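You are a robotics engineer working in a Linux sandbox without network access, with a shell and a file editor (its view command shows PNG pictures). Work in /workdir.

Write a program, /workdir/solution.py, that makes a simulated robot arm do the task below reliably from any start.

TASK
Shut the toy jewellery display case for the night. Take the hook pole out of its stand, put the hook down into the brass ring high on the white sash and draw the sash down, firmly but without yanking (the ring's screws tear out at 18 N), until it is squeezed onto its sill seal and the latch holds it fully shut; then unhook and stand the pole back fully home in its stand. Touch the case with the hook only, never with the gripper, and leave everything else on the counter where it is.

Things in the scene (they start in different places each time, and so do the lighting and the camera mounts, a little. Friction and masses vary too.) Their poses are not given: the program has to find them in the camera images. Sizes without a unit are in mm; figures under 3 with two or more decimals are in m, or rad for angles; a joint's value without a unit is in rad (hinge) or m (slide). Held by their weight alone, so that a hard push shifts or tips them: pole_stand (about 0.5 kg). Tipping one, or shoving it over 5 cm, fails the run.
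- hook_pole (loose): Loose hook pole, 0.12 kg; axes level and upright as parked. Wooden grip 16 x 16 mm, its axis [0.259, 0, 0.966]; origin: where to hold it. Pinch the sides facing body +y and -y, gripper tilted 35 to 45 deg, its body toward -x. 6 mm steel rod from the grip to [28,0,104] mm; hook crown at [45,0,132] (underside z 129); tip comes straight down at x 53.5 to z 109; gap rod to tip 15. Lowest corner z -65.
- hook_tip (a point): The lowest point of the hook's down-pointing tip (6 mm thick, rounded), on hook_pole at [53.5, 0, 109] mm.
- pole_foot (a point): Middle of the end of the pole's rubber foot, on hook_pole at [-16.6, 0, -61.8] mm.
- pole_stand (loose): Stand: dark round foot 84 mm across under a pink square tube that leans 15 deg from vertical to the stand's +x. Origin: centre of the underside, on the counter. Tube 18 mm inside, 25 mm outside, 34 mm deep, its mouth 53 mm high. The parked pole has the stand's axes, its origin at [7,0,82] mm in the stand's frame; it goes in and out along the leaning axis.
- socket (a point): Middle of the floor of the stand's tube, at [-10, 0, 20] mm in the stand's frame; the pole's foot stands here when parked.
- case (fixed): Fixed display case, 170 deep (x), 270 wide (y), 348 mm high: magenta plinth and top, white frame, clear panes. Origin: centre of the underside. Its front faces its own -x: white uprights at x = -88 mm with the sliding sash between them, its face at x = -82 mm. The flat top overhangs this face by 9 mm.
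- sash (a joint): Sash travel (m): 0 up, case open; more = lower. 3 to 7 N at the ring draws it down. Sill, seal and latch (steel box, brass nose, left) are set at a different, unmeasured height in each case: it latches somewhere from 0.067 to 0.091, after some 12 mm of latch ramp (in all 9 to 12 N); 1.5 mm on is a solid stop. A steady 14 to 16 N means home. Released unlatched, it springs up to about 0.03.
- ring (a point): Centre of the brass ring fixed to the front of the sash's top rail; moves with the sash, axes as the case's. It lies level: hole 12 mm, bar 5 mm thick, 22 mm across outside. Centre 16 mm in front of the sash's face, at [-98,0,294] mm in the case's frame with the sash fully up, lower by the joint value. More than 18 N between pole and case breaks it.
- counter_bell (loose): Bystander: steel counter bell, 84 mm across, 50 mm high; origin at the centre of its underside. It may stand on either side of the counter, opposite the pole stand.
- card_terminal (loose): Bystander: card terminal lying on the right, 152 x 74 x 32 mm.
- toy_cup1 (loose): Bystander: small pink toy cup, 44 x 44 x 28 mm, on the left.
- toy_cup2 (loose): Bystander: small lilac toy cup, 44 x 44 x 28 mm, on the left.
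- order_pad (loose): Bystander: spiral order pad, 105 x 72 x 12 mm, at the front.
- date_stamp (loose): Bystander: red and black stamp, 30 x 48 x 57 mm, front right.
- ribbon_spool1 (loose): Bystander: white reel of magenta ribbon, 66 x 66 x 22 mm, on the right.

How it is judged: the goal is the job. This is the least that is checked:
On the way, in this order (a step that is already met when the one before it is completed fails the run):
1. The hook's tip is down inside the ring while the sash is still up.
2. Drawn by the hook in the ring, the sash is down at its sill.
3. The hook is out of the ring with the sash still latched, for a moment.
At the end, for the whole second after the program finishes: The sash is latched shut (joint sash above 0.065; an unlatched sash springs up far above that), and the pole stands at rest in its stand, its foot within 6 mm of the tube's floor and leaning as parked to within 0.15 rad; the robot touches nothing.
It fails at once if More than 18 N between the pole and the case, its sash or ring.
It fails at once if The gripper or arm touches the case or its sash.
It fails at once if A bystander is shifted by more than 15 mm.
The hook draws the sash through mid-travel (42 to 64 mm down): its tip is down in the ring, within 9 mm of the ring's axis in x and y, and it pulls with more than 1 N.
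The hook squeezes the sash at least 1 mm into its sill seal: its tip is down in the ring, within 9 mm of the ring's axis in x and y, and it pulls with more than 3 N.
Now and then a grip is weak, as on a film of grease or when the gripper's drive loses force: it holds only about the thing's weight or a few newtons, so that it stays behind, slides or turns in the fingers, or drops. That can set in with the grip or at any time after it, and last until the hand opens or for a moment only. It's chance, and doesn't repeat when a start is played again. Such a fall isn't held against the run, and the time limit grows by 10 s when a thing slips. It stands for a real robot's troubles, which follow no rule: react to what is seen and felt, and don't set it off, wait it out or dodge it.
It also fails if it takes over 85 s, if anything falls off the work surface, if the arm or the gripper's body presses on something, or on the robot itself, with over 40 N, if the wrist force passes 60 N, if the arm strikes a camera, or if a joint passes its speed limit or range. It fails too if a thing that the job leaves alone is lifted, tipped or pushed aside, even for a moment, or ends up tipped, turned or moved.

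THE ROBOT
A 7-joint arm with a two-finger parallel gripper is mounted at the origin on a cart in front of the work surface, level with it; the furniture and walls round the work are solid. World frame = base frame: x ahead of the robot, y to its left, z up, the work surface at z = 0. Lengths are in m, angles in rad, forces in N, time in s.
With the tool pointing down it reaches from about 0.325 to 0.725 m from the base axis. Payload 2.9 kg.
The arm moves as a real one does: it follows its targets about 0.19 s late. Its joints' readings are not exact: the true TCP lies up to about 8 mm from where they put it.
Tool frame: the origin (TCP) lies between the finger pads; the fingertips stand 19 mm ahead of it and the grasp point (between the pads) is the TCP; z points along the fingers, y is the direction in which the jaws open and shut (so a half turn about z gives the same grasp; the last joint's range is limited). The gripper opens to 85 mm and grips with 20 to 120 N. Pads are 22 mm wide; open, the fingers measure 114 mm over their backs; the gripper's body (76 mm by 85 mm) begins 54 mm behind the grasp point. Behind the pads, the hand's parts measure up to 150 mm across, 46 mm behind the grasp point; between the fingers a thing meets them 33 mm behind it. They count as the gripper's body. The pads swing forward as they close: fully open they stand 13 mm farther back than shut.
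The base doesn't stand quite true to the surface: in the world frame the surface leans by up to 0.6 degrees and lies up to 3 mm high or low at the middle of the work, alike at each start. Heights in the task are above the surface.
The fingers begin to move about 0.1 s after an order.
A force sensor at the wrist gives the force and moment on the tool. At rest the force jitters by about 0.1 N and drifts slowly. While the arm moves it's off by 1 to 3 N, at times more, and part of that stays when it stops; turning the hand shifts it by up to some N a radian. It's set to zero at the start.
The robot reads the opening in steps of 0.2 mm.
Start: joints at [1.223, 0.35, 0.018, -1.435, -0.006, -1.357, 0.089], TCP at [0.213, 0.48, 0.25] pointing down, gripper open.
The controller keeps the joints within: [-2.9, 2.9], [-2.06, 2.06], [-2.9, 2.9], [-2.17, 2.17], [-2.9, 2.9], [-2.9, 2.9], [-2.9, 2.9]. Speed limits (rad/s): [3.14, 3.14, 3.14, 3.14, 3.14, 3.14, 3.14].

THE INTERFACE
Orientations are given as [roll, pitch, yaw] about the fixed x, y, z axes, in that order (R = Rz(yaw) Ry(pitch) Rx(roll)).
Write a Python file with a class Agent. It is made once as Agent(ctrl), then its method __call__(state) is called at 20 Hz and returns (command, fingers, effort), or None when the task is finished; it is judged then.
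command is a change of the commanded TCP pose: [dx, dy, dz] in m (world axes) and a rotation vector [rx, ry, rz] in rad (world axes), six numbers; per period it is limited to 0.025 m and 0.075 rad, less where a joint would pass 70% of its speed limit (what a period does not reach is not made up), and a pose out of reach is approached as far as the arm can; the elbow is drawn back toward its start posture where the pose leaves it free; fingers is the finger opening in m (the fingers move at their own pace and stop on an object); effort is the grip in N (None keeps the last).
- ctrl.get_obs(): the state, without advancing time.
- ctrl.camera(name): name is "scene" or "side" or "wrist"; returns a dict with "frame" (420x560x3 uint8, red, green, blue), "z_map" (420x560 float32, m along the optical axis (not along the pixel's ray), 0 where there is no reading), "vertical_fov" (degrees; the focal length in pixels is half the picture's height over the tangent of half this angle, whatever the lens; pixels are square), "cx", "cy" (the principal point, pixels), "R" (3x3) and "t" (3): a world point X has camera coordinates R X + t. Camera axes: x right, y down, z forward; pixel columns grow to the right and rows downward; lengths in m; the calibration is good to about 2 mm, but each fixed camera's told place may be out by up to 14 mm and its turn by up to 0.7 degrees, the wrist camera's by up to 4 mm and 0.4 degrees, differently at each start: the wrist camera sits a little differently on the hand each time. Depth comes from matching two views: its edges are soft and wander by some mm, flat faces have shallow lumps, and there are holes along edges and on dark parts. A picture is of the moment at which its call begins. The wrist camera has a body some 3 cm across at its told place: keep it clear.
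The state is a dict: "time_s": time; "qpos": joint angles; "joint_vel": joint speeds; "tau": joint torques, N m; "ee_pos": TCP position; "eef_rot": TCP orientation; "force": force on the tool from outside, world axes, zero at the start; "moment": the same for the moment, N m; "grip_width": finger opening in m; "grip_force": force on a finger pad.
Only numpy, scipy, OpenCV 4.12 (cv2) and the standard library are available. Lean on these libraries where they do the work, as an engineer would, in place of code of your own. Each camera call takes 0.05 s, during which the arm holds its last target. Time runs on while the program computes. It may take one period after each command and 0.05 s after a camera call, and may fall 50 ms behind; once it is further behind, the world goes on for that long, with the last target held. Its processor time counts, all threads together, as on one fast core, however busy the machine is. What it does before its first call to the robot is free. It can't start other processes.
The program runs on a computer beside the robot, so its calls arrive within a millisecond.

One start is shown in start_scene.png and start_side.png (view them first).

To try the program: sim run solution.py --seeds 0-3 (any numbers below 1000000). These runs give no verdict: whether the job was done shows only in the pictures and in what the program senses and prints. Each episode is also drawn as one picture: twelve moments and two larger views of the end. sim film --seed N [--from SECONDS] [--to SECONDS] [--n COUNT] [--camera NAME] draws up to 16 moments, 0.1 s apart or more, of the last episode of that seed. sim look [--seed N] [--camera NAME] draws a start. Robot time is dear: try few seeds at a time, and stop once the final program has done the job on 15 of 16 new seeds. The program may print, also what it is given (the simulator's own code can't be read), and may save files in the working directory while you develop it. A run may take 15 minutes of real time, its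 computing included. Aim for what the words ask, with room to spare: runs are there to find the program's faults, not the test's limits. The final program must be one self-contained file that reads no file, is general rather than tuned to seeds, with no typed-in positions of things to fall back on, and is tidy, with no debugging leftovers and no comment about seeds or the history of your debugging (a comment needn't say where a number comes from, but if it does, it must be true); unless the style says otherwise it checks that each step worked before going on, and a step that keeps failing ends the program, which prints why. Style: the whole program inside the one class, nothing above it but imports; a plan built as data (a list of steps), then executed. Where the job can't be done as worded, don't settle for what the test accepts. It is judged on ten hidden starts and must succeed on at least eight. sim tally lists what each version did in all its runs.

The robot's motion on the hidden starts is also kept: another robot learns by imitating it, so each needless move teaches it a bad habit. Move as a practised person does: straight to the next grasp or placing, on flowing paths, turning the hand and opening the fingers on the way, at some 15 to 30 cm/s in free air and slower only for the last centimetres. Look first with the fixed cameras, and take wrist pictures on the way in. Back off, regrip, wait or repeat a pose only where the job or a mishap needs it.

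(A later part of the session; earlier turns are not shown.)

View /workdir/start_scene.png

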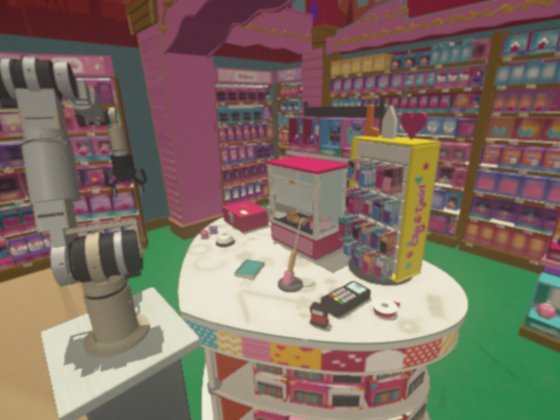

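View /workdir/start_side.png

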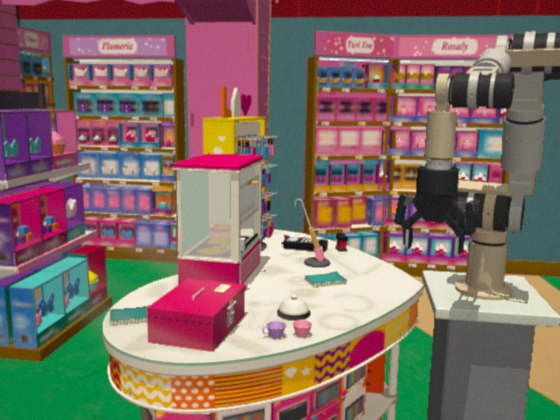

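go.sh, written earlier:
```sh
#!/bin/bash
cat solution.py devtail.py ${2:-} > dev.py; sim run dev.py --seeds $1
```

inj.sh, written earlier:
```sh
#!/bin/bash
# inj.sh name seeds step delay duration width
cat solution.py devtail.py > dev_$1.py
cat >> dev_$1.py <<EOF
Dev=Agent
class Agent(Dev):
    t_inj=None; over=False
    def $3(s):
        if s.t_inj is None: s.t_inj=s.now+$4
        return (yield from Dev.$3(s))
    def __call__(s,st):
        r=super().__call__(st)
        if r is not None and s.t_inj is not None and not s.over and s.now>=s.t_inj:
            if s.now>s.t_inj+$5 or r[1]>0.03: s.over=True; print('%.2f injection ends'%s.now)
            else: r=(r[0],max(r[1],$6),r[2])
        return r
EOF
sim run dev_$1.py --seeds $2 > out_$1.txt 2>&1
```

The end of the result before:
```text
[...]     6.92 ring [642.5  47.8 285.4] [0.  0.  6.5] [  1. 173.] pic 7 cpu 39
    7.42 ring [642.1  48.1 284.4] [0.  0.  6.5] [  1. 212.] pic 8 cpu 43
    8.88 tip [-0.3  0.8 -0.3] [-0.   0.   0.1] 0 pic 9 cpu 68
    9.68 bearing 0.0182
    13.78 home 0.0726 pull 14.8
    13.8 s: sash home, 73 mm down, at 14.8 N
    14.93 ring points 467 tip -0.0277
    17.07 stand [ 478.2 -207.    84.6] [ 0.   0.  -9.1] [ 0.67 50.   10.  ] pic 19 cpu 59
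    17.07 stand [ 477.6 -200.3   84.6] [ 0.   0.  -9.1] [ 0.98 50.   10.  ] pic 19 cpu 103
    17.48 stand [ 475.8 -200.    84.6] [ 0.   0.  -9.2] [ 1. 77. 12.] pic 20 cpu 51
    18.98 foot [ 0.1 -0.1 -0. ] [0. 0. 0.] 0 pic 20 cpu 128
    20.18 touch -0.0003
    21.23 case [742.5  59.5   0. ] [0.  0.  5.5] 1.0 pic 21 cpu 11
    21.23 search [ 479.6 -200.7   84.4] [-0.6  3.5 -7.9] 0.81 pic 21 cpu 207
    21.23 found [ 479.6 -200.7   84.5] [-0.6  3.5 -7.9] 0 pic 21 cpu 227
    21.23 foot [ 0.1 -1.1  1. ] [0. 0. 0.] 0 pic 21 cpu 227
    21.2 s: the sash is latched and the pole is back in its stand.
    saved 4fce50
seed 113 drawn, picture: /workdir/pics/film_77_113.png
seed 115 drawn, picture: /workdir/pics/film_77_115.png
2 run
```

```bash
cd /workdir && ./inj.sh a 107 draw_sash 1.5 99 0.0162; grep -v " held \| stand \[" out_a.txt | cut -c1-170
```

```text
seed 107: ran (31.11 s, 0.36 s of it while the program computed)
  peaks (forces smoothed over 0.04 s; joint_speed as a share of its limit): {'wrist_N': 14.29, 'joint_speed': 0.69}
  printed:
    0.27 case [734.9  49.3   0. ] [0.  0.  5.2] 0 pic 2 cpu 11
    0.27 pole [ 511.8 -212.4   82. ] [0. 0. 0.] 0 pic 2 cpu 11
    3.42 rough [ 505.4 -207.    86.5] [-0.5  3.8 -7.4] 0.99 pic 3 cpu 39
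    3.77 parked [ 505.4 -206.5   86.3] [-0.3  3.8 -7.4] 1.0 pic 4 cpu 51
    6.82 ring [636.   39.6 294.2] [0.  0.  5.2] [  1. 189.] pic 7 cpu 35
    7.17 ring [636.3  39.7 293.6] [0.  0.  5.2] [  1. 191.] pic 8 cpu 35
    8.52 tip [-0.1  0.9  0.8] [-0.1  0.   0.1] 0 pic 9 cpu 61
    8.57 tip [-0.1  1.1 -0.6] [-0.   0.   0.1] 0 pic 9 cpu 64
    9.37 bearing 0.0182
    11.62 search [628.7  34.7 107. ] [ -1.1 -19.   31.2] 0.37 pic 13 cpu 79
    11.6 s, draw_sash: the pole has dropped out of the hand
    11.62 injection ends
    12.72 case [736.1  48.8   0. ] [0.  0.  4.5] 0.98 pic 14 cpu 15
    12.72 search [631.4  39.5 107.9] [  0.8 -20.8  15.7] 0.76 pic 14 cpu 91
    12.72 found [631.4  39.6 108. ] [  0.7 -20.8  16. ] 0 pic 14 cpu 107
    12.72 foot [119.8 263.   19.1] [0. 0. 0.] 0 pic 14 cpu 107
    12.7 s: taking the pole again from the ring
    13.79 case [736.3  48.8   0. ] [0.  0.  4.3] 0.94 pic 15 cpu 11
    13.79 search [633.1  31.1 107.8] [ -3.  -20.4  18.1] 0.75 pic 15 cpu 79
    22.55 home 0.0865 pull 14.8
    22.6 s: sash home, 87 mm down, at 14.8 N
    23.75 ring points 397 tip -0.0277
    27.35 foot [ 0.3 -0.3 -0.1] [0. 0. 0.] 0 pic 28 cpu 112
    27.40 foot [ 0.2 -0.5 -0. ] [0. 0. 0.] 0 pic 28 cpu 115
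    28.65 touch -0.0003
    29.70 case [735.2  48.7   0. ] [0.  0.  4.4] 0.98 pic 29 cpu 11
    29.70 search [ 505.8 -204.5   86.5] [-1.1  3.7 -8.6] 0.77 pic 29 cpu 91
    29.70 found [ 505.8 -204.5   86.4] [-1.1  3.7 -8.4] 0 pic 29 cpu 107
    29.70 foot [-0.5 -1.6  1. ] [0. 0. 0.] 0 pic 29 cpu 111
    29.7 s: the sash is latched and the pole is back in its stand.
    weak drive 11.02 11.52 10
    saved 37548c
seed 107 drawn, picture: /workdir/pics/film_78_107.png
1 run
```

```bash
cd /workdir && md5sum solution.py && sim run solution.py --seeds 120-127 2>&1 | cut -c1-170
```

```text
4ca4c7a102b7257fa57cadbea0820a0c  solution.py
seed 120: ran (22.78 s, 0.08 s of it while the program computed)
  peaks (forces smoothed over 0.04 s; joint_speed as a share of its limit): {'wrist_N': 14.85, 'joint_speed': 0.38}
  printed:
    14.3 s: sash home, 89 mm down, at 15.1 N
    21.5 s: the sash is latched and the pole is back in its stand.
seed 121: ran (23.75 s, 0.15 s of it while the program computed)
  peaks (forces smoothed over 0.04 s; joint_speed as a share of its limit): {'wrist_N': 12.7, 'joint_speed': 0.55}
  printed:
    15.5 s: sash home, 88 mm down, at 14.0 N
    22.4 s: the sash is latched and the pole is back in its stand.
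seed 122: ran (21.51 s, 0.16 s of it while the program computed)
  peaks (forces smoothed over 0.04 s; joint_speed as a share of its limit): {'wrist_N': 13.71, 'joint_speed': 0.32}
  printed:
    13.4 s: sash home, 78 mm down, at 14.8 N
    20.1 s: the sash is latched and the pole is back in its stand.
seed 123: ran (21.99 s, 0.14 s of it while the program computed)
  peaks (forces smoothed over 0.04 s; joint_speed as a share of its limit): {'wrist_N': 14.2, 'joint_speed': 0.43}
  printed:
    14.3 s: sash home, 89 mm down, at 14.7 N
    20.6 s: the sash is latched and the pole is back in its stand.
seed 124: ran (20.07 s, 0.12 s of it while the program computed)
  peaks (forces smoothed over 0.04 s; joint_speed as a share of its limit): {'wrist_N': 14.22, 'joint_speed': 0.42}
  printed:
    12.2 s: sash home, 73 mm down, at 14.4 N
    18.7 s: the sash is latched and the pole is back in its stand.
seed 125: ran (24.24 s, 0.14 s of it while the program computed)
  peaks (forces smoothed over 0.04 s; joint_speed as a share of its limit): {'wrist_N': 12.97, 'joint_speed': 0.65}
  printed:
    15.9 s: sash home, 94 mm down, at 14.3 N
    22.9 s: the sash is latched and the pole is back in its stand.
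seed 126: ran (20.63 s, 0.13 s of it while the program computed)
  peaks (forces smoothed over 0.04 s; joint_speed as a share of its limit): {'wrist_N': 13.57, 'joint_speed': 0.51}
  printed:
    12.7 s: sash home, 74 mm down, at 14.3 N
    19.3 s: the sash is latched and the pole is back in its stand.
seed 127: ran (26.95 s, 0.25 s of it while the program computed)
  peaks (forces smoothed over 0.04 s; joint_speed as a share of its limit): {'wrist_N': 13.85, 'joint_speed': 0.55}
  printed:
    13.4 s: sash home, 81 mm down, at 14.5 N
    19.2 s, insert: the pole has caught on the tube
    25.5 s: the sash is latched and the pole is back in its stand.
seed 120 drawn, picture: /workdir/pics/film_86_120.png
seed 121 drawn, picture: /workdir/pics/film_86_121.png
seed 122 drawn, picture: /workdir/pics/film_86_122.png
seed 123 drawn, picture: /workdir/pics/film_86_123.png
seed 124 drawn, picture: /workdir/pics/film_86_124.png
seed 125 drawn, picture: /workdir/pics/film_86_125.png
seed 126 drawn, picture: /workdir/pics/film_86_126.png
seed 127 drawn, picture: /workdir/pics/film_86_127.png
8 run
```

View /workdir/pics/film_86_127.png

```bash
cd /workdir && sim run solution.py --seeds 128-135 2>&1 | cut -c1-170
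```

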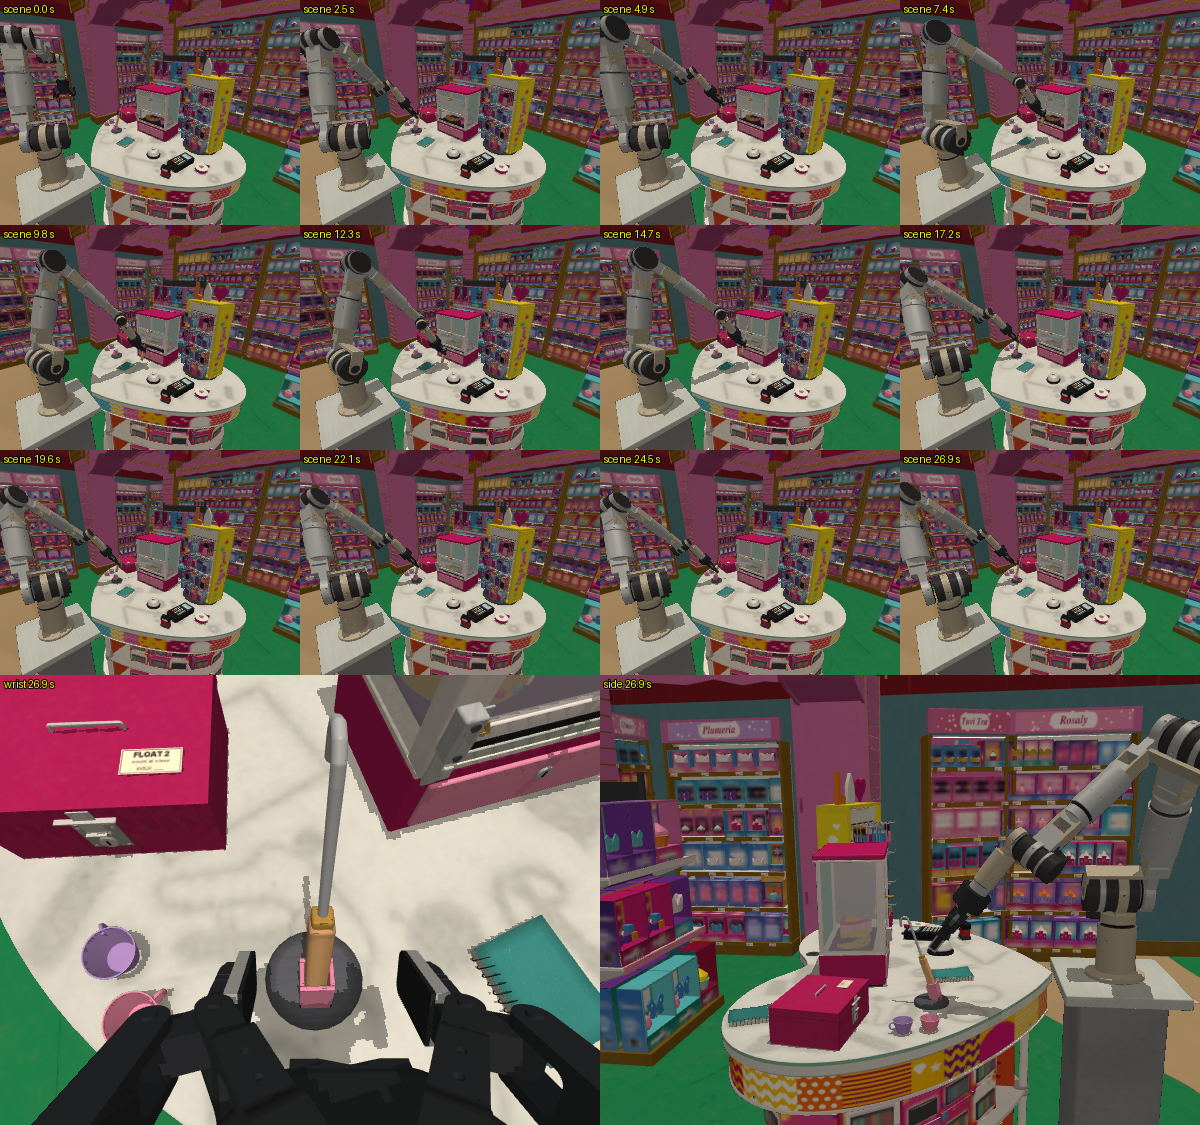

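```text
seed 128: stopped at 10.29 s: the force at the wrist passed 60 N (10.29 s, 0.08 s of it while the program computed)
  peaks (forces smoothed over 0.04 s; joint_speed as a share of its limit): {'wrist_N': 61.15, 'joint_speed': 0.5}
  printed:
    8.5 s, hook_ring: the tip did not go into the ring
    8.9 s, carry_to_ring: bumped into something
    9.4 s, carry_to_stand: bumped into something
    9.9 s, carry_to_stand: bumped into something
seed 129: ran (22.35 s, 0.2 s of it while the program computed)
  peaks (forces smoothed over 0.04 s; joint_speed as a share of its limit): {'wrist_N': 14.18, 'joint_speed': 0.65}
  printed:
    14.7 s: sash home, 86 mm down, at 14.3 N
    20.9 s: the sash is latched and the pole is back in its stand.
seed 130: ran (21.39 s, 0.14 s of it while the program computed)
  peaks (forces smoothed over 0.04 s; joint_speed as a share of its limit): {'wrist_N': 14.02, 'joint_speed': 0.27}
  printed:
    13.6 s: sash home, 83 mm down, at 14.5 N
    20.0 s: the sash is latched and the pole is back in its stand.
seed 131: ran (22.03 s, 0.13 s of it while the program computed)
  peaks (forces smoothed over 0.04 s; joint_speed as a share of its limit): {'wrist_N': 13.73, 'joint_speed': 0.31}
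  printed:
    14.3 s: sash home, 89 mm down, at 14.8 N
    20.7 s: the sash is latched and the pole is back in its stand.
seed 132: ran (21.83 s, 0.13 s of it while the program computed)
  peaks (forces smoothed over 0.04 s; joint_speed as a share of its limit): {'wrist_N': 13.76, 'joint_speed': 0.33}
  printed:
    13.4 s: sash home, 86 mm down, at 14.3 N
    20.5 s: the sash is latched and the pole is back in its stand.
seed 133: ran (23.68 s, 0.08 s of it while the program computed)
  peaks (forces smoothed over 0.04 s; joint_speed as a share of its limit): {'wrist_N': 13.31, 'joint_speed': 0.43}
  printed:
    15.2 s: sash home, 89 mm down, at 14.1 N
    22.3 s: the sash is latched and the pole is back in its stand.
seed 134: ran (20.87 s, 0.12 s of it while the program computed)
  peaks (forces smoothed over 0.04 s; joint_speed as a share of its limit): {'wrist_N': 14.49, 'joint_speed': 0.44}
  printed:
    12.8 s: sash home, 80 mm down, at 14.3 N
    19.5 s: the sash is latched and the pole is back in its stand.
seed 135: ran (22.18 s, 0.23 s of it while the program computed)
  peaks (forces smoothed over 0.04 s; joint_speed as a share of its limit): {'wrist_N': 14.4, 'joint_speed': 0.57}
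  printed:
    13.2 s: sash home, 76 mm down, at 15.0 N
    20.8 s: the sash is latched and the pole is back in its stand.
seed 128 drawn, picture: /workdir/pics/film_94_128.png
seed 129 drawn, picture: /workdir/pics/film_94_129.png
seed 130 drawn, picture: /workdir/pics/film_94_130.png
seed 131 drawn, picture: /workdir/pics/film_94_131.png
seed 132 drawn, picture: /workdir/pics/film_94_132.png
seed 133 drawn, picture: /workdir/pics/film_94_133.png
seed 134 drawn, picture: /workdir/pics/film_94_134.png
seed 135 drawn, picture: /workdir/pics/film_94_135.png
8 run
```

```bash
cd /workdir && sim film --seed 128 --from 6.0 --to 10.3 --n 16 --camera wrist; sim film --seed 128 --from 6.0 --to 10.3 --n 16 --camera side; cp solution.py solution_4ca4.py
```

```text
picture: /workdir/pics/part_5_128.png
picture: /workdir/pics/part_6_128.png
```

View /workdir/pics/part_5_128.png

View /workdir/pics/part_6_128.png

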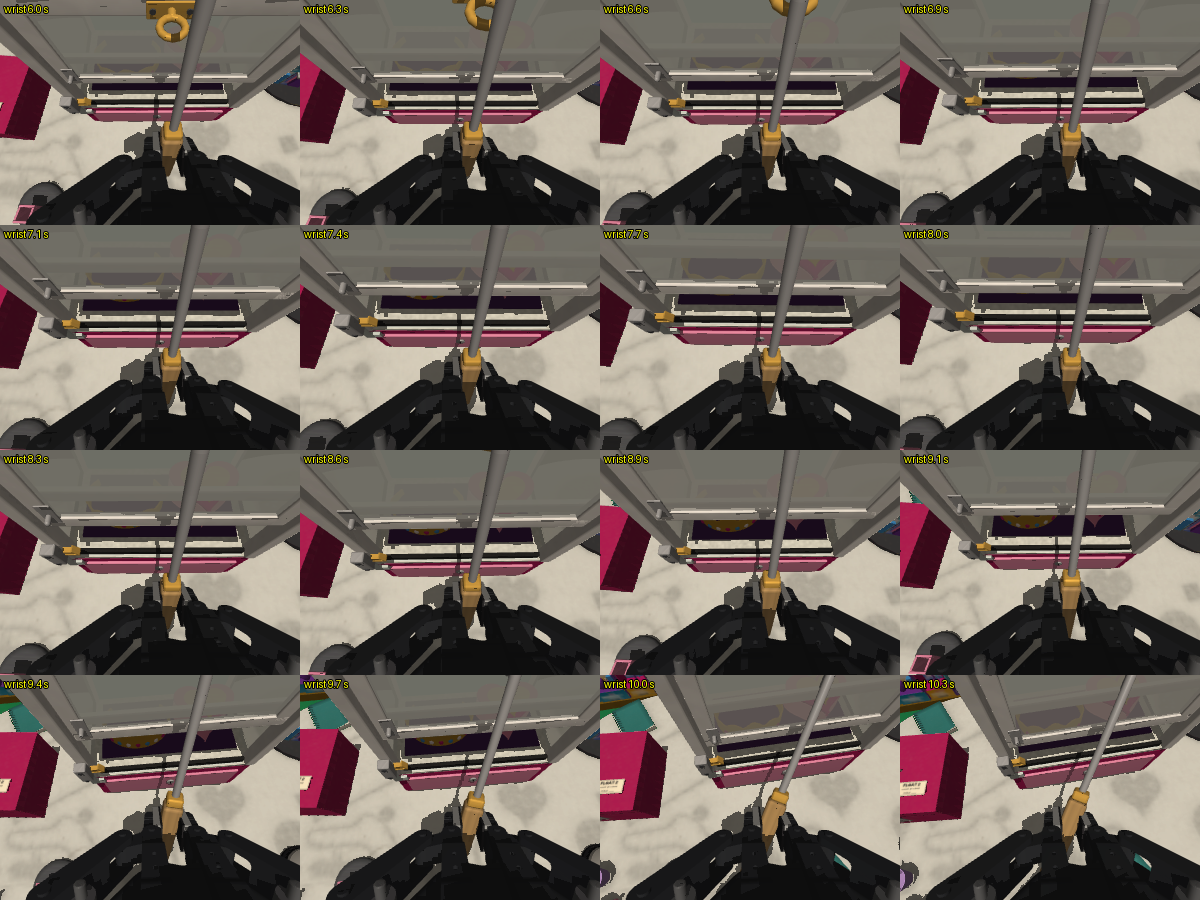

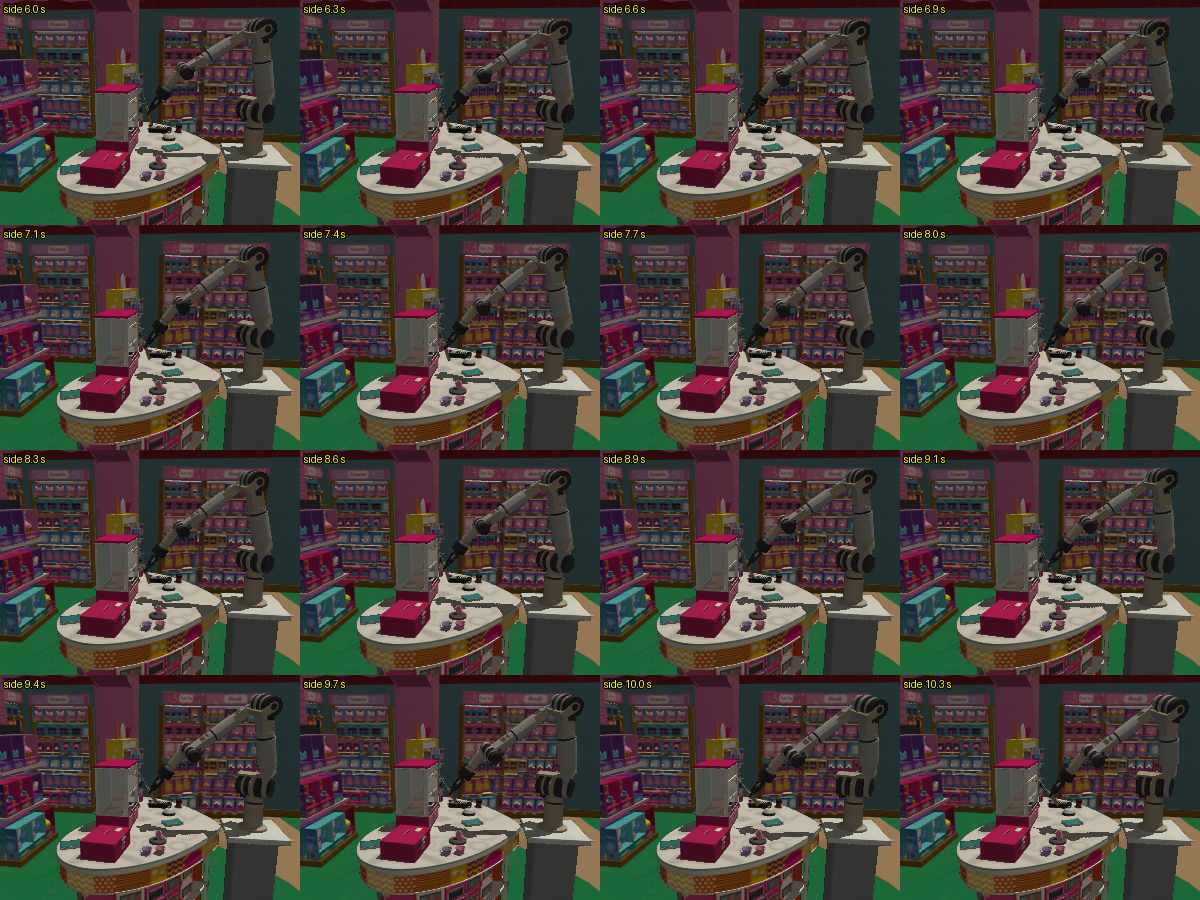

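```bash
cd /workdir && ./go.sh 128 > o.txt 2>&1; cut -c1-170 o.txt; cat show.py; cat devtail.py
```

```text
seed 128: ran (21.33 s, 0.08 s of it while the program computed)
  peaks (forces smoothed over 0.04 s; joint_speed as a share of its limit): {'wrist_N': 13.96, 'joint_speed': 0.31}
  printed:
    0.20 case [724.9  46.5   0. ] [ 0.  0. -2.] 0 pic 2 cpu 7
    0.20 pole [503.6 263.   82. ] [0. 0. 0.] 0 pic 2 cpu 7
    1.65 rough [504.9 269.3  85.9] [-0.5  4.4 -7.4] 0.98 pic 3 cpu 63
    2.05 stand [501.6 269.4  87. ] [ 0.   0.  -4.5] [  0.98 284.   153.  ] pic 4 cpu 43
    2.05 parked [505.4 268.5  86.4] [ 0.5  4.4 -4.7] 0.99 pic 4 cpu 63
    3.85 held [ 0.6 -0.  -1.1] [0.  0.1 0. ] [1.   1.31 1.  ] pic 5 cpu 23
    5.10 ring [635.1  49.3 278.6] [ 0.  0. -2.] [  0.97 143.  ] pic 7 cpu 39
    5.65 held [ 0.  -0.  -3.4] [-0.   1.9  0. ] [0.99 6.04 1.  ] pic 8 cpu 31
    5.65 ring [637.8  48.1 280. ] [ 0.  0. -2.] [  1. 198.] pic 8 cpu 39
    6.90 tip [-0.3  1.4  0.2] [0.  0.1 0.1] 0 pic 9 cpu 56
    7.70 bearing 0.0170
    13.00 home 0.0905 pull 15.0
    13.0 s: sash home, 90 mm down, at 15.0 N
    14.10 ring points 471 tip -0.0283
    16.15 stand [501.1 269.2  85.7] [ 0.   0.  -4.5] [ 1. 60. 23.] pic 21 cpu 51
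    16.45 stand [501.1 269.1  85.7] [ 0.   0.  -4.5] [ 1. 59. 18.] pic 22 cpu 47
    17.65 foot [-0.1  0.3  0. ] [0. 0. 0.] 0 pic 22 cpu 110
    17.70 foot [-0.1  0.4  0. ] [0. 0. 0.] 0 pic 22 cpu 113
    18.90 touch -0.0011
    19.95 case [734.8  44.7   0. ] [ 0.   0.  -1.5] 0.9 pic 23 cpu 11
    19.95 search [501.7 268.8  85. ] [-0.4  1.3 -5.2] 0.8 pic 23 cpu 71
    19.95 found [501.8 268.8  85.1] [-0.3  1.3 -5. ] 0 pic 23 cpu 87
    19.95 foot [-0.7 -0.4 -0.1] [0. 0. 0.] 0 pic 23 cpu 87
    19.9 s: the sash is latched and the pole is back in its stand.
    weak drive 5.35 5.4 2
    saved a7203f
seed 128 drawn, picture: /workdir/pics/film_95_128.png
1 run
from util import *
import sys,os
from scipy.spatial.transform import Rotation as Ro
np.set_printoptions(linewidth=220,suppress=True)
def run(key=None):
    f=sorted(glob.glob('/workdir/data/run_%s*'%(key or '')),key=os.path.getmtime)[-1]
    log,n,notes=pickle.load(open(f,'rb'))
    return log,sum([pickle.load(open(f.replace('run_','pic_').replace('.pkl','_%d.pkl'%k),'rb')) for k in range(0,n,30)],[]),notes
def table(log,t0,t1,k=1):
    for s,sent,lag,f,z,h in [l for l in log if t0<=l[0]['time_s']<=t1][::k]:
        print('%.2f'%s['time_s'],(s['ee_pos']*1000).round(1),'e',((s['ee_pos']-lag[:3,3])*1000).round(1),'F',(s['force']-(z if z is not None else 0)).round(1),'M',s['moment'].round(2),'g %.1f %.0f'%(s['grip_width']*1000,s['grip_force']),s['qpos'].round(2)[[0,2,3,4,5]])
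def sheet(pics,idx,name='a.png',cols=4,depth=False):
    ims=[]
    for i in idx:
        c=pics[i][1]; im=np.clip(c['frame']*1.4,0,255).astype(np.uint8); cv2.putText(im,str(i),(5,25),0,.8,(255,255,0),2); ims.append(im)
        if depth:
            z=c['z_map']; zz=cv2.applyColorMap(np.clip((z-.02)/.3*255,0,255).astype(np.uint8),cv2.COLORMAP_TURBO); zz[z==0]=0; ims.append(zz)
    while len(ims)%cols: ims.append(ims[0]*0)
    save(name,np.vstack([np.hstack(ims[r:r+cols]) for r in range(0,len(ims),cols)]))
if __name__=='__main__':
    log,pics,notes=run(sys.argv[4] if len(sys.argv)>4 else None); table(log,float(sys.argv[1]),float(sys.argv[2]),int(sys.argv[3]))

import pickle, time, os
Base=Agent
class Spy:
    def __init__(s,c,a): s.c=c; s.a=a
    def get_obs(s): return s.c.get_obs()
    def camera(s,n):
        r=s.c.camera(n); s.a.pics.append((n,r,s.a.state)); s.a.t0=time.process_time(); return r
class Agent(Base):
    VERB=True
    def __init__(s,ctrl):
        s.pics=[]; s.log=[]; s.notes=[]
        super().__init__(Spy(ctrl,s))
    def note(s,name,T=None,share=0):
        s.notes.append((s.now,name,T,share,len(s.pics)-1))
        if name=='stand' and share[0]>.85 and not s.VERB: return
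        if name=='held' and share[1]<7 and share[0]>.9 and share[2]>1: return
        if T is None: print('%.2f'%s.now,name); return
        print('%.2f'%s.now,name,(T[:3,3]*1000).round(1),np.degrees(Rotation.from_matrix(T[:3,:3]).as_euler('xyz')).round(1),np.round(share,2),'pic',len(s.pics)-1,'cpu %.0f'%((time.process_time()-s.t0)*1000))
    def __call__(s,st):
        try: r=super().__call__(st)
        except Exception:
            import traceback; traceback.print_exc(); r=None
        if s.now>80: r=None; print('dev: out of time')
        s.log.append((st,s.sent,s.due,s.fingers,getattr(s,'zero',None),getattr(s,'held',None)))
        if r is None:
            w=[round(l[0]['time_s'],2) for l in s.log if l[5] is not None and l[0]['grip_force']<50]
            if w: print('weak drive',w[0],w[-1],len(w))
            key=np.round(s.pics[0][1]['t'],6).tobytes().hex()[:6]
            pickle.dump((s.log,len(s.pics),s.notes),open('/workdir/data/run_%s.pkl'%key,'wb')); [pickle.dump(s.pics[k:k+30],open('/workdir/data/pic_%s_%d.pkl'%(key,k),'wb')) for k in range(0,len(s.pics),30)]; print('saved',key)
        return r
```

```bash
cd /workdir && sim film --seed 128 --from 6.0 --to 10.3 --n 16 --camera wrist; python3 - <<'E'
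import cv2,numpy as np,glob,os
f=sorted(glob.glob('pics/part_*_128.png'),key=os.path.getmtime)[-1]
a=cv2.imread('pics/part_5_128.png'); b=cv2.imread(f)
def fr(im,k): return cv2.resize(im[k//4*225:k//4*225+225,k%4*300+90:k%4*300+240],None,fx=1.6,fy=1.6,interpolation=cv2.INTER_CUBIC)
rows=[np.hstack([fr(im,k) for k in ks]) for im,ks in ((a,range(0,6)),(b,range(0,6)),(a,range(6,12)),(b,range(6,12)))]
cv2.imwrite('a.png',np.clip(np.vstack(rows)*1.3,0,255).astype(np.uint8))
E
python3 show.py 4.8 8.2 1 a720
```

View /workdir/a.png

```text
picture: /workdir/pics/part_7_128.png
4.80 [524.5 174.9 255.3] e [3.2 1.1 3.8] F [-0.2  0.2 -1.1] M [0.03 0.53 0.01] g 14.3 99 [ 1.09 -0.58 -1.88 -0.43 -0.58]
4.85 [524.8 164.4 259.3] e [2.8 1.5 3.7] F [ 0.3  0.1 -0.1] M [0.06 0.52 0.06] g 14.3 99 [ 1.07 -0.57 -1.88 -0.42 -0.58]
4.90 [525.4 152.7 262.7] e [2.6 1.  3.5] F [ 0.5 -0.7 -1.2] M [0.02 0.51 0.01] g 14.3 99 [ 1.05 -0.57 -1.88 -0.41 -0.58]
4.95 [526.1 140.6 265.6] e [2.4 0.7 3.2] F [ 0.9 -0.5 -0.6] M [0.03 0.51 0.01] g 14.3 99 [ 1.03 -0.57 -1.89 -0.4  -0.58]
5.00 [526.5 128.3 267.9] e [2.1 0.6 2.8] F [ 1.6 -0.1 -1.1] M [0.04 0.5  0.01] g 14.3 99 [ 1.   -0.57 -1.89 -0.39 -0.58]
5.05 [526.8 115.6 269.7] e [ 0.7 11.3  0.7] F [ 1.5 -0.3 -0.5] M [0.02 0.52 0.01] g 14.3 99 [ 0.98 -0.57 -1.89 -0.37 -0.58]
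5.15 [528.1  90.5 272.5] e [ 1.2 -2.7  2.2] F [ 0.3 -0.4 -0. ] M [-0.    0.53 -0.  ] g 14.3 99 [ 0.92 -0.57 -1.9  -0.34 -0.58]
5.20 [529.3  78.4 273.1] e [ 1.4 -4.7  2.3] F [ 1.1 -0.7 -1.2] M [-0.01  0.5  -0.  ] g 14.3 99 [ 0.9  -0.56 -1.9  -0.32 -0.58]
5.25 [530.4  68.2 272.9] e [ 1.3 -6.2  2.3] F [-0.3 -1.9 -1. ] M [-0.07  0.52 -0.04] g 14.3 98 [ 0.87 -0.56 -1.9  -0.3  -0.57]
5.30 [531.8  60.6 271.8] e [ 1.2 -6.4  2.3] F [ 0.  -0.9 -0.7] M [-0.04  0.51 -0.05] g 14.7 75 [ 0.85 -0.56 -1.9  -0.28 -0.56]
5.35 [533.4  55.7 270.7] e [ 0.9 -5.5  3.2] F [-0.7 -0.7  0.4] M [-0.02  0.54 -0.03] g 15.7 17 [ 0.83 -0.56 -1.9  -0.26 -0.55]
5.40 [535.9  52.3 268.6] e [ 1.  -4.9  4. ] F [ 0.  -0.5 -0.3] M [-0.02  0.5  -0.01] g 15.7 12 [ 0.81 -0.55 -1.9  -0.25 -0.54]
5.45 [538.4  50.  265.4] e [ 0.9 -4.7  4.4] F [-0.9 -0.2 -0.2] M [-0.01  0.64 -0.02] g 14.5 69 [ 0.79 -0.54 -1.9  -0.23 -0.53]
5.50 [541.1  48.6 261.3] e [ 0.7 -4.7  4.5] F [-0.  -0.4 -0.9] M [-0.01  0.52 -0.  ] g 14.1 98 [ 0.77 -0.54 -1.9  -0.22 -0.52]
5.55 [543.8  47.6 256.8] e [ 0.5 -5.2  4.3] F [ 0.8 -0.3 -1.5] M [0.   0.54 0.01] g 14.1 98 [ 0.76 -0.53 -1.9  -0.21 -0.51]
5.60 [546.7  47.1 252.1] e [-2.4 -5.4  8.5] F [ 0.6 -0.1 -1.2] M [-0.02  0.55 -0.  ] g 14.1 98 [ 0.74 -0.52 -1.9  -0.19 -0.49]
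5.70 [551.7  47.9 241.8] e [-0.2 -4.4  2.4] F [-0.   0.4 -1. ] M [-0.    0.59  0.01] g 14.1 98 [ 0.72 -0.5  -1.9  -0.17 -0.47]
5.75 [554.   48.7 237. ] e [-0.5 -3.5  1.5] F [-0.3 -0.8 -0. ] M [ 0.    0.55 -0.  ] g 14.1 98 [ 0.71 -0.5  -1.91 -0.16 -0.46]
5.80 [556.5  49.4 231.9] e [-0.5 -2.6  0.2] F [ 0.2 -0.6 -0.5] M [0.   0.54 0.02] g 14.1 98 [ 0.7  -0.49 -1.91 -0.16 -0.44]
5.85 [558.9  50.1 227.1] e [-0.7 -1.8 -0.9] F [ 0.1 -0.6 -1.1] M [0.02 0.54 0.  ] g 14.1 98 [ 0.69 -0.48 -1.91 -0.15 -0.43]
5.90 [561.3  50.6 222.7] e [-0.8 -1.1 -1.4] F [ 0.1 -0.1 -1.1] M [0.01 0.53 0.01] g 14.1 98 [ 0.68 -0.48 -1.91 -0.15 -0.41]
5.95 [563.8  51.  218.7] e [-0.9 -0.5 -1.8] F [ 1.2  0.3 -1.1] M [0.01 0.54 0.01] g 14.1 98 [ 0.67 -0.47 -1.91 -0.14 -0.4 ]
6.00 [566.2  51.3 214.9] e [-1.1  0.1 -2. ] F [ 0.3 -0.1 -0.6] M [0.01 0.54 0.02] g 14.1 98 [ 0.67 -0.47 -1.92 -0.14 -0.38]
6.05 [568.5  51.6 211.3] e [-1.3  0.6 -2. ] F [ 0.6 -0.5 -1. ] M [-0.    0.55  0.02] g 14.1 98 [ 0.66 -0.47 -1.92 -0.14 -0.37]
6.10 [570.7  51.8 208. ] e [-1.4  1.  -2.1] F [ 0.3 -0.2 -1.4] M [0.   0.53 0.02] g 14.1 98 [ 0.66 -0.46 -1.92 -0.14 -0.36]
6.15 [572.7  51.9 205. ] e [-1.4  1.3 -2.1] F [ 0.6 -0.2 -1.4] M [0.   0.55 0.02] g 14.1 98 [ 0.65 -0.46 -1.92 -0.13 -0.34]
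6.20 [574.4  52.  202.4] e [-1.5  1.6 -2.1] F [ 0.2 -0.  -1.3] M [0.01 0.54 0.01] g 14.1 98 [ 0.65 -0.46 -1.92 -0.13 -0.33]
6.25 [575.8  52.1 200. ] e [-1.5  1.8 -2. ] F [ 0.2 -0.1 -1.1] M [0.01 0.55 0.01] g 14.1 98 [ 0.64 -0.46 -1.92 -0.13 -0.32]
6.30 [577.   52.2 197.9] e [-2.3  2.  -0.1] F [ 0.4 -0.4 -1.1] M [-0.01  0.55  0.02] g 14.1 98 [ 0.64 -0.45 -1.93 -0.13 -0.32]
6.40 [578.6  52.2 194.2] e [-1.3  2.  -2.1] F [ 0.  -0.4 -0.1] M [-0.01  0.55  0.02] g 14.1 98 [ 0.64 -0.45 -1.93 -0.13 -0.31]
6.45 [579.1  52.2 192.8] e [-1.1  2.  -1.9] F [ 0.2 -0.2  0.4] M [-0.01  0.53  0.03] g 14.1 98 [ 0.63 -0.45 -1.93 -0.13 -0.3 ]
6.50 [579.5  52.1 191.4] e [-1.   2.  -1.8] F [ 0.1 -0.3  0.1] M [-0.01  0.54  0.02] g 14.1 98 [ 0.63 -0.45 -1.93 -0.13 -0.3 ]
6.55 [579.7  52.1 190. ] e [-0.9  1.9 -1.9] F [ 0.5 -0.1  0.1] M [0.   0.54 0.02] g 14.1 98 [ 0.63 -0.45 -1.93 -0.13 -0.29]
6.60 [579.8  52.  188.7] e [-0.8  1.9 -2. ] F [-0.1 -0.2  0. ] M [0.   0.54 0.01] g 14.1 98 [ 0.63 -0.45 -1.93 -0.13 -0.29]
6.65 [579.9  51.9 187.6] e [-0.8  1.8 -1.9] F [-0.1 -0.4 -0. ] M [-0.    0.55  0.03] g 14.1 98 [ 0.63 -0.45 -1.93 -0.13 -0.28]
6.70 [580.   51.9 186.6] e [-0.6  1.7 -1.8] F [ 0.  -0.2 -0.1] M [-0.01  0.54  0.03] g 14.1 99 [ 0.63 -0.45 -1.94 -0.12 -0.28]
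6.75 [580.1  51.8 185.6] e [-0.5  1.7 -1.6] F [ 0.   0.3 -0. ] M [0.01 0.55 0.  ] g 14.1 99 [ 0.63 -0.45 -1.94 -0.12 -0.28]
6.80 [580.1  51.7 184.4] e [-0.5  1.6 -1.7] F [0.1 0.2 0.2] M [0.01 0.54 0.01] g 14.1 99 [ 0.63 -0.45 -1.94 -0.12 -0.27]
6.85 [580.2  51.6 183. ] e [-0.5  1.5 -1.7] F [-0.1 -0.1 -0.1] M [0.   0.54 0.02] g 14.1 99 [ 0.63 -0.45 -1.94 -0.12 -0.27]
6.90 [580.2  51.5 181.7] e [-0.4  1.3 -1.7] F [ 0.1 -0.1  0. ] M [-0.01  0.55  0.01] g 14.1 99 [ 0.63 -0.45 -1.94 -0.12 -0.27]
6.95 [580.2  51.4 180.3] e [-0.4  1.2 -1.6] F [-0.1 -0.2  0.2] M [-0.    0.55  0.02] g 14.1 99 [ 0.63 -0.45 -1.94 -0.12 -0.26]
7.00 [580.2  51.2 178.9] e [-0.4  1.1 -1.5] F [-0.2 -0.3  0.1] M [-0.    0.55  0.02] g 14.1 99 [ 0.63 -0.45 -1.94 -0.12 -0.26]
7.05 [580.3  51.1 177.5] e [-0.4  1.  -1.5] F [0. 0. 0.] M [-0.    0.55  0.01] g 14.1 99 [ 0.63 -0.45 -1.95 -0.12 -0.25]
7.10 [580.3  51.  176.1] e [-0.3  0.9 -1.4] F [ 0.  -0.1 -0. ] M [0.   0.54 0.02] g 14.1 99 [ 0.63 -0.45 -1.95 -0.12 -0.25]
7.15 [580.3  50.9 174.6] e [-0.3  0.8 -1.3] F [ 0.  -0.3  0. ] M [0.   0.55 0.01] g 14.1 99 [ 0.63 -0.45 -1.95 -0.12 -0.25]
7.20 [580.3  50.8 173.2] e [-0.3  0.7 -1.3] F [ 0.4  0.  -0. ] M [0.   0.53 0.01] g 14.1 99 [ 0.63 -0.45 -1.95 -0.12 -0.24]
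7.25 [580.4  50.7 171.7] e [-0.3  0.6 -1.2] F [-0.  -0.3  0.4] M [0.   0.56 0.  ] g 14.1 99 [ 0.63 -0.45 -1.95 -0.12 -0.24]
7.30 [580.4  50.7 170.2] e [-0.2  0.5 -1.2] F [ 0.1 -0.1  0.2] M [0.   0.55 0.  ] g 14.1 99 [ 0.63 -0.45 -1.95 -0.12 -0.23]
7.35 [580.4  50.6 168.8] e [-0.2  0.5 -1.2] F [-0.1 -0.1  0.5] M [-0.01  0.55  0.02] g 14.1 99 [ 0.63 -0.45 -1.96 -0.11 -0.23]
7.40 [580.4  50.6 167.3] e [-0.2  0.4 -1.1] F [ 0.2 -0.2  0.2] M [0.   0.56 0.02] g 14.1 99 [ 0.63 -0.45 -1.96 -0.11 -0.23]
7.45 [580.4  50.5 165.9] e [-0.2  0.4 -1.1] F [0.5 0.1 0.4] M [-0.01  0.56  0.02] g 14.1 99 [ 0.63 -0.45 -1.96 -0.11 -0.22]
7.50 [580.5  50.5 164.4] e [-0.2  0.3 -1. ] F [0.2 0.3 0.2] M [-0.01  0.56  0.  ] g 14.1 99 [ 0.63 -0.45 -1.96 -0.11 -0.22]
7.55 [580.9  50.5 163.4] e [ 0.3  0.4 -0.5] F [ 0.8 -0.1  1.8] M [-0.01  0.27 -0.  ] g 14.1 99 [ 0.62 -0.45 -1.96 -0.11 -0.21]
7.60 [581.8  50.8 162.9] e [1.1 0.6 0.4] F [0.9 0.2 4.7] M [-0.02 -0.1   0.01] g 14.1 99 [ 0.62 -0.45 -1.96 -0.11 -0.21]
7.65 [582.   50.9 161.8] e [1.4 0.7 0.8] F [0.7 0.5 4.9] M [-0.01 -0.14  0.02] g 14.1 99 [ 0.62 -0.45 -1.96 -0.1  -0.2 ]
7.70 [581.7  50.6 160. ] e [1.1 0.5 0.6] F [1.1 0.4 4.4] M [-0.01 -0.12  0.01] g 14.1 99 [ 0.62 -0.45 -1.96 -0.1  -0.2 ]
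7.75 [581.5  50.3 158.3] e [0.8 0.2 0.4] F [2.1 0.5 4.4] M [-0.02 -0.14  0.02] g 14.1 99 [ 0.62 -0.45 -1.97 -0.1  -0.2 ]
7.80 [581.3  50.  156.5] e [ 0.7 -0.1  0.2] F [2.3 0.5 4. ] M [-0.02 -0.19  0.01] g 14.1 99 [ 0.62 -0.45 -1.97 -0.1  -0.19]
7.85 [581.2  49.7 154.4] e [ 0.5 -0.4  0. ] F [2.3 0.5 4.1] M [-0.02 -0.23  0.02] g 14.1 99 [ 0.62 -0.45 -1.97 -0.1  -0.19]
7.90 [581.1  49.8 152.1] e [ 0.4 -0.3 -0.3] F [2.7 0.4 4.4] M [ 0.   -0.24  0.02] g 14.1 99 [ 0.62 -0.45 -1.97 -0.09 -0.18]
7.95 [580.9  49.9 149.7] e [ 0.2 -0.3 -0.5] F [3.  0.8 4.6] M [-0.01 -0.25  0.04] g 14.1 99 [ 0.62 -0.45 -1.97 -0.09 -0.18]
8.00 [580.9  50.  147.2] e [ 0.1 -0.2 -0.7] F [2.8 0.7 5.2] M [-0.03 -0.27  0.03] g 14.1 99 [ 0.62 -0.44 -1.98 -0.09 -0.17]
8.05 [580.9  50.  144.6] e [-0.  -0.2 -0.8] F [3.  0.7 5.5] M [-0.03 -0.26  0.04] g 14.1 99 [ 0.62 -0.44 -1.98 -0.08 -0.16]
8.10 [580.9  50.1 142.1] e [-0.1 -0.2 -0.9] F [3.4 0.2 5.6] M [-0.02 -0.3   0.05] g 14.1 99 [ 0.62 -0.44 -1.98 -0.08 -0.16]
8.15 [580.9  50.1 139.6] e [-0.2 -0.1 -0.9] F [2.9 0.4 5.3] M [-0.02 -0.32  0.05] g 14.1 99 [ 0.62 -0.44 -1.98 -0.08 -0.15]
8.20 [581.   50.1 137.2] e [-0.2 -0.1 -1. ] F [2.5 0.2 5. ] M [-0.02 -0.32  0.04] g 14.1 99 [ 0.61 -0.44 -1.98 -0.07 -0.14]
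```

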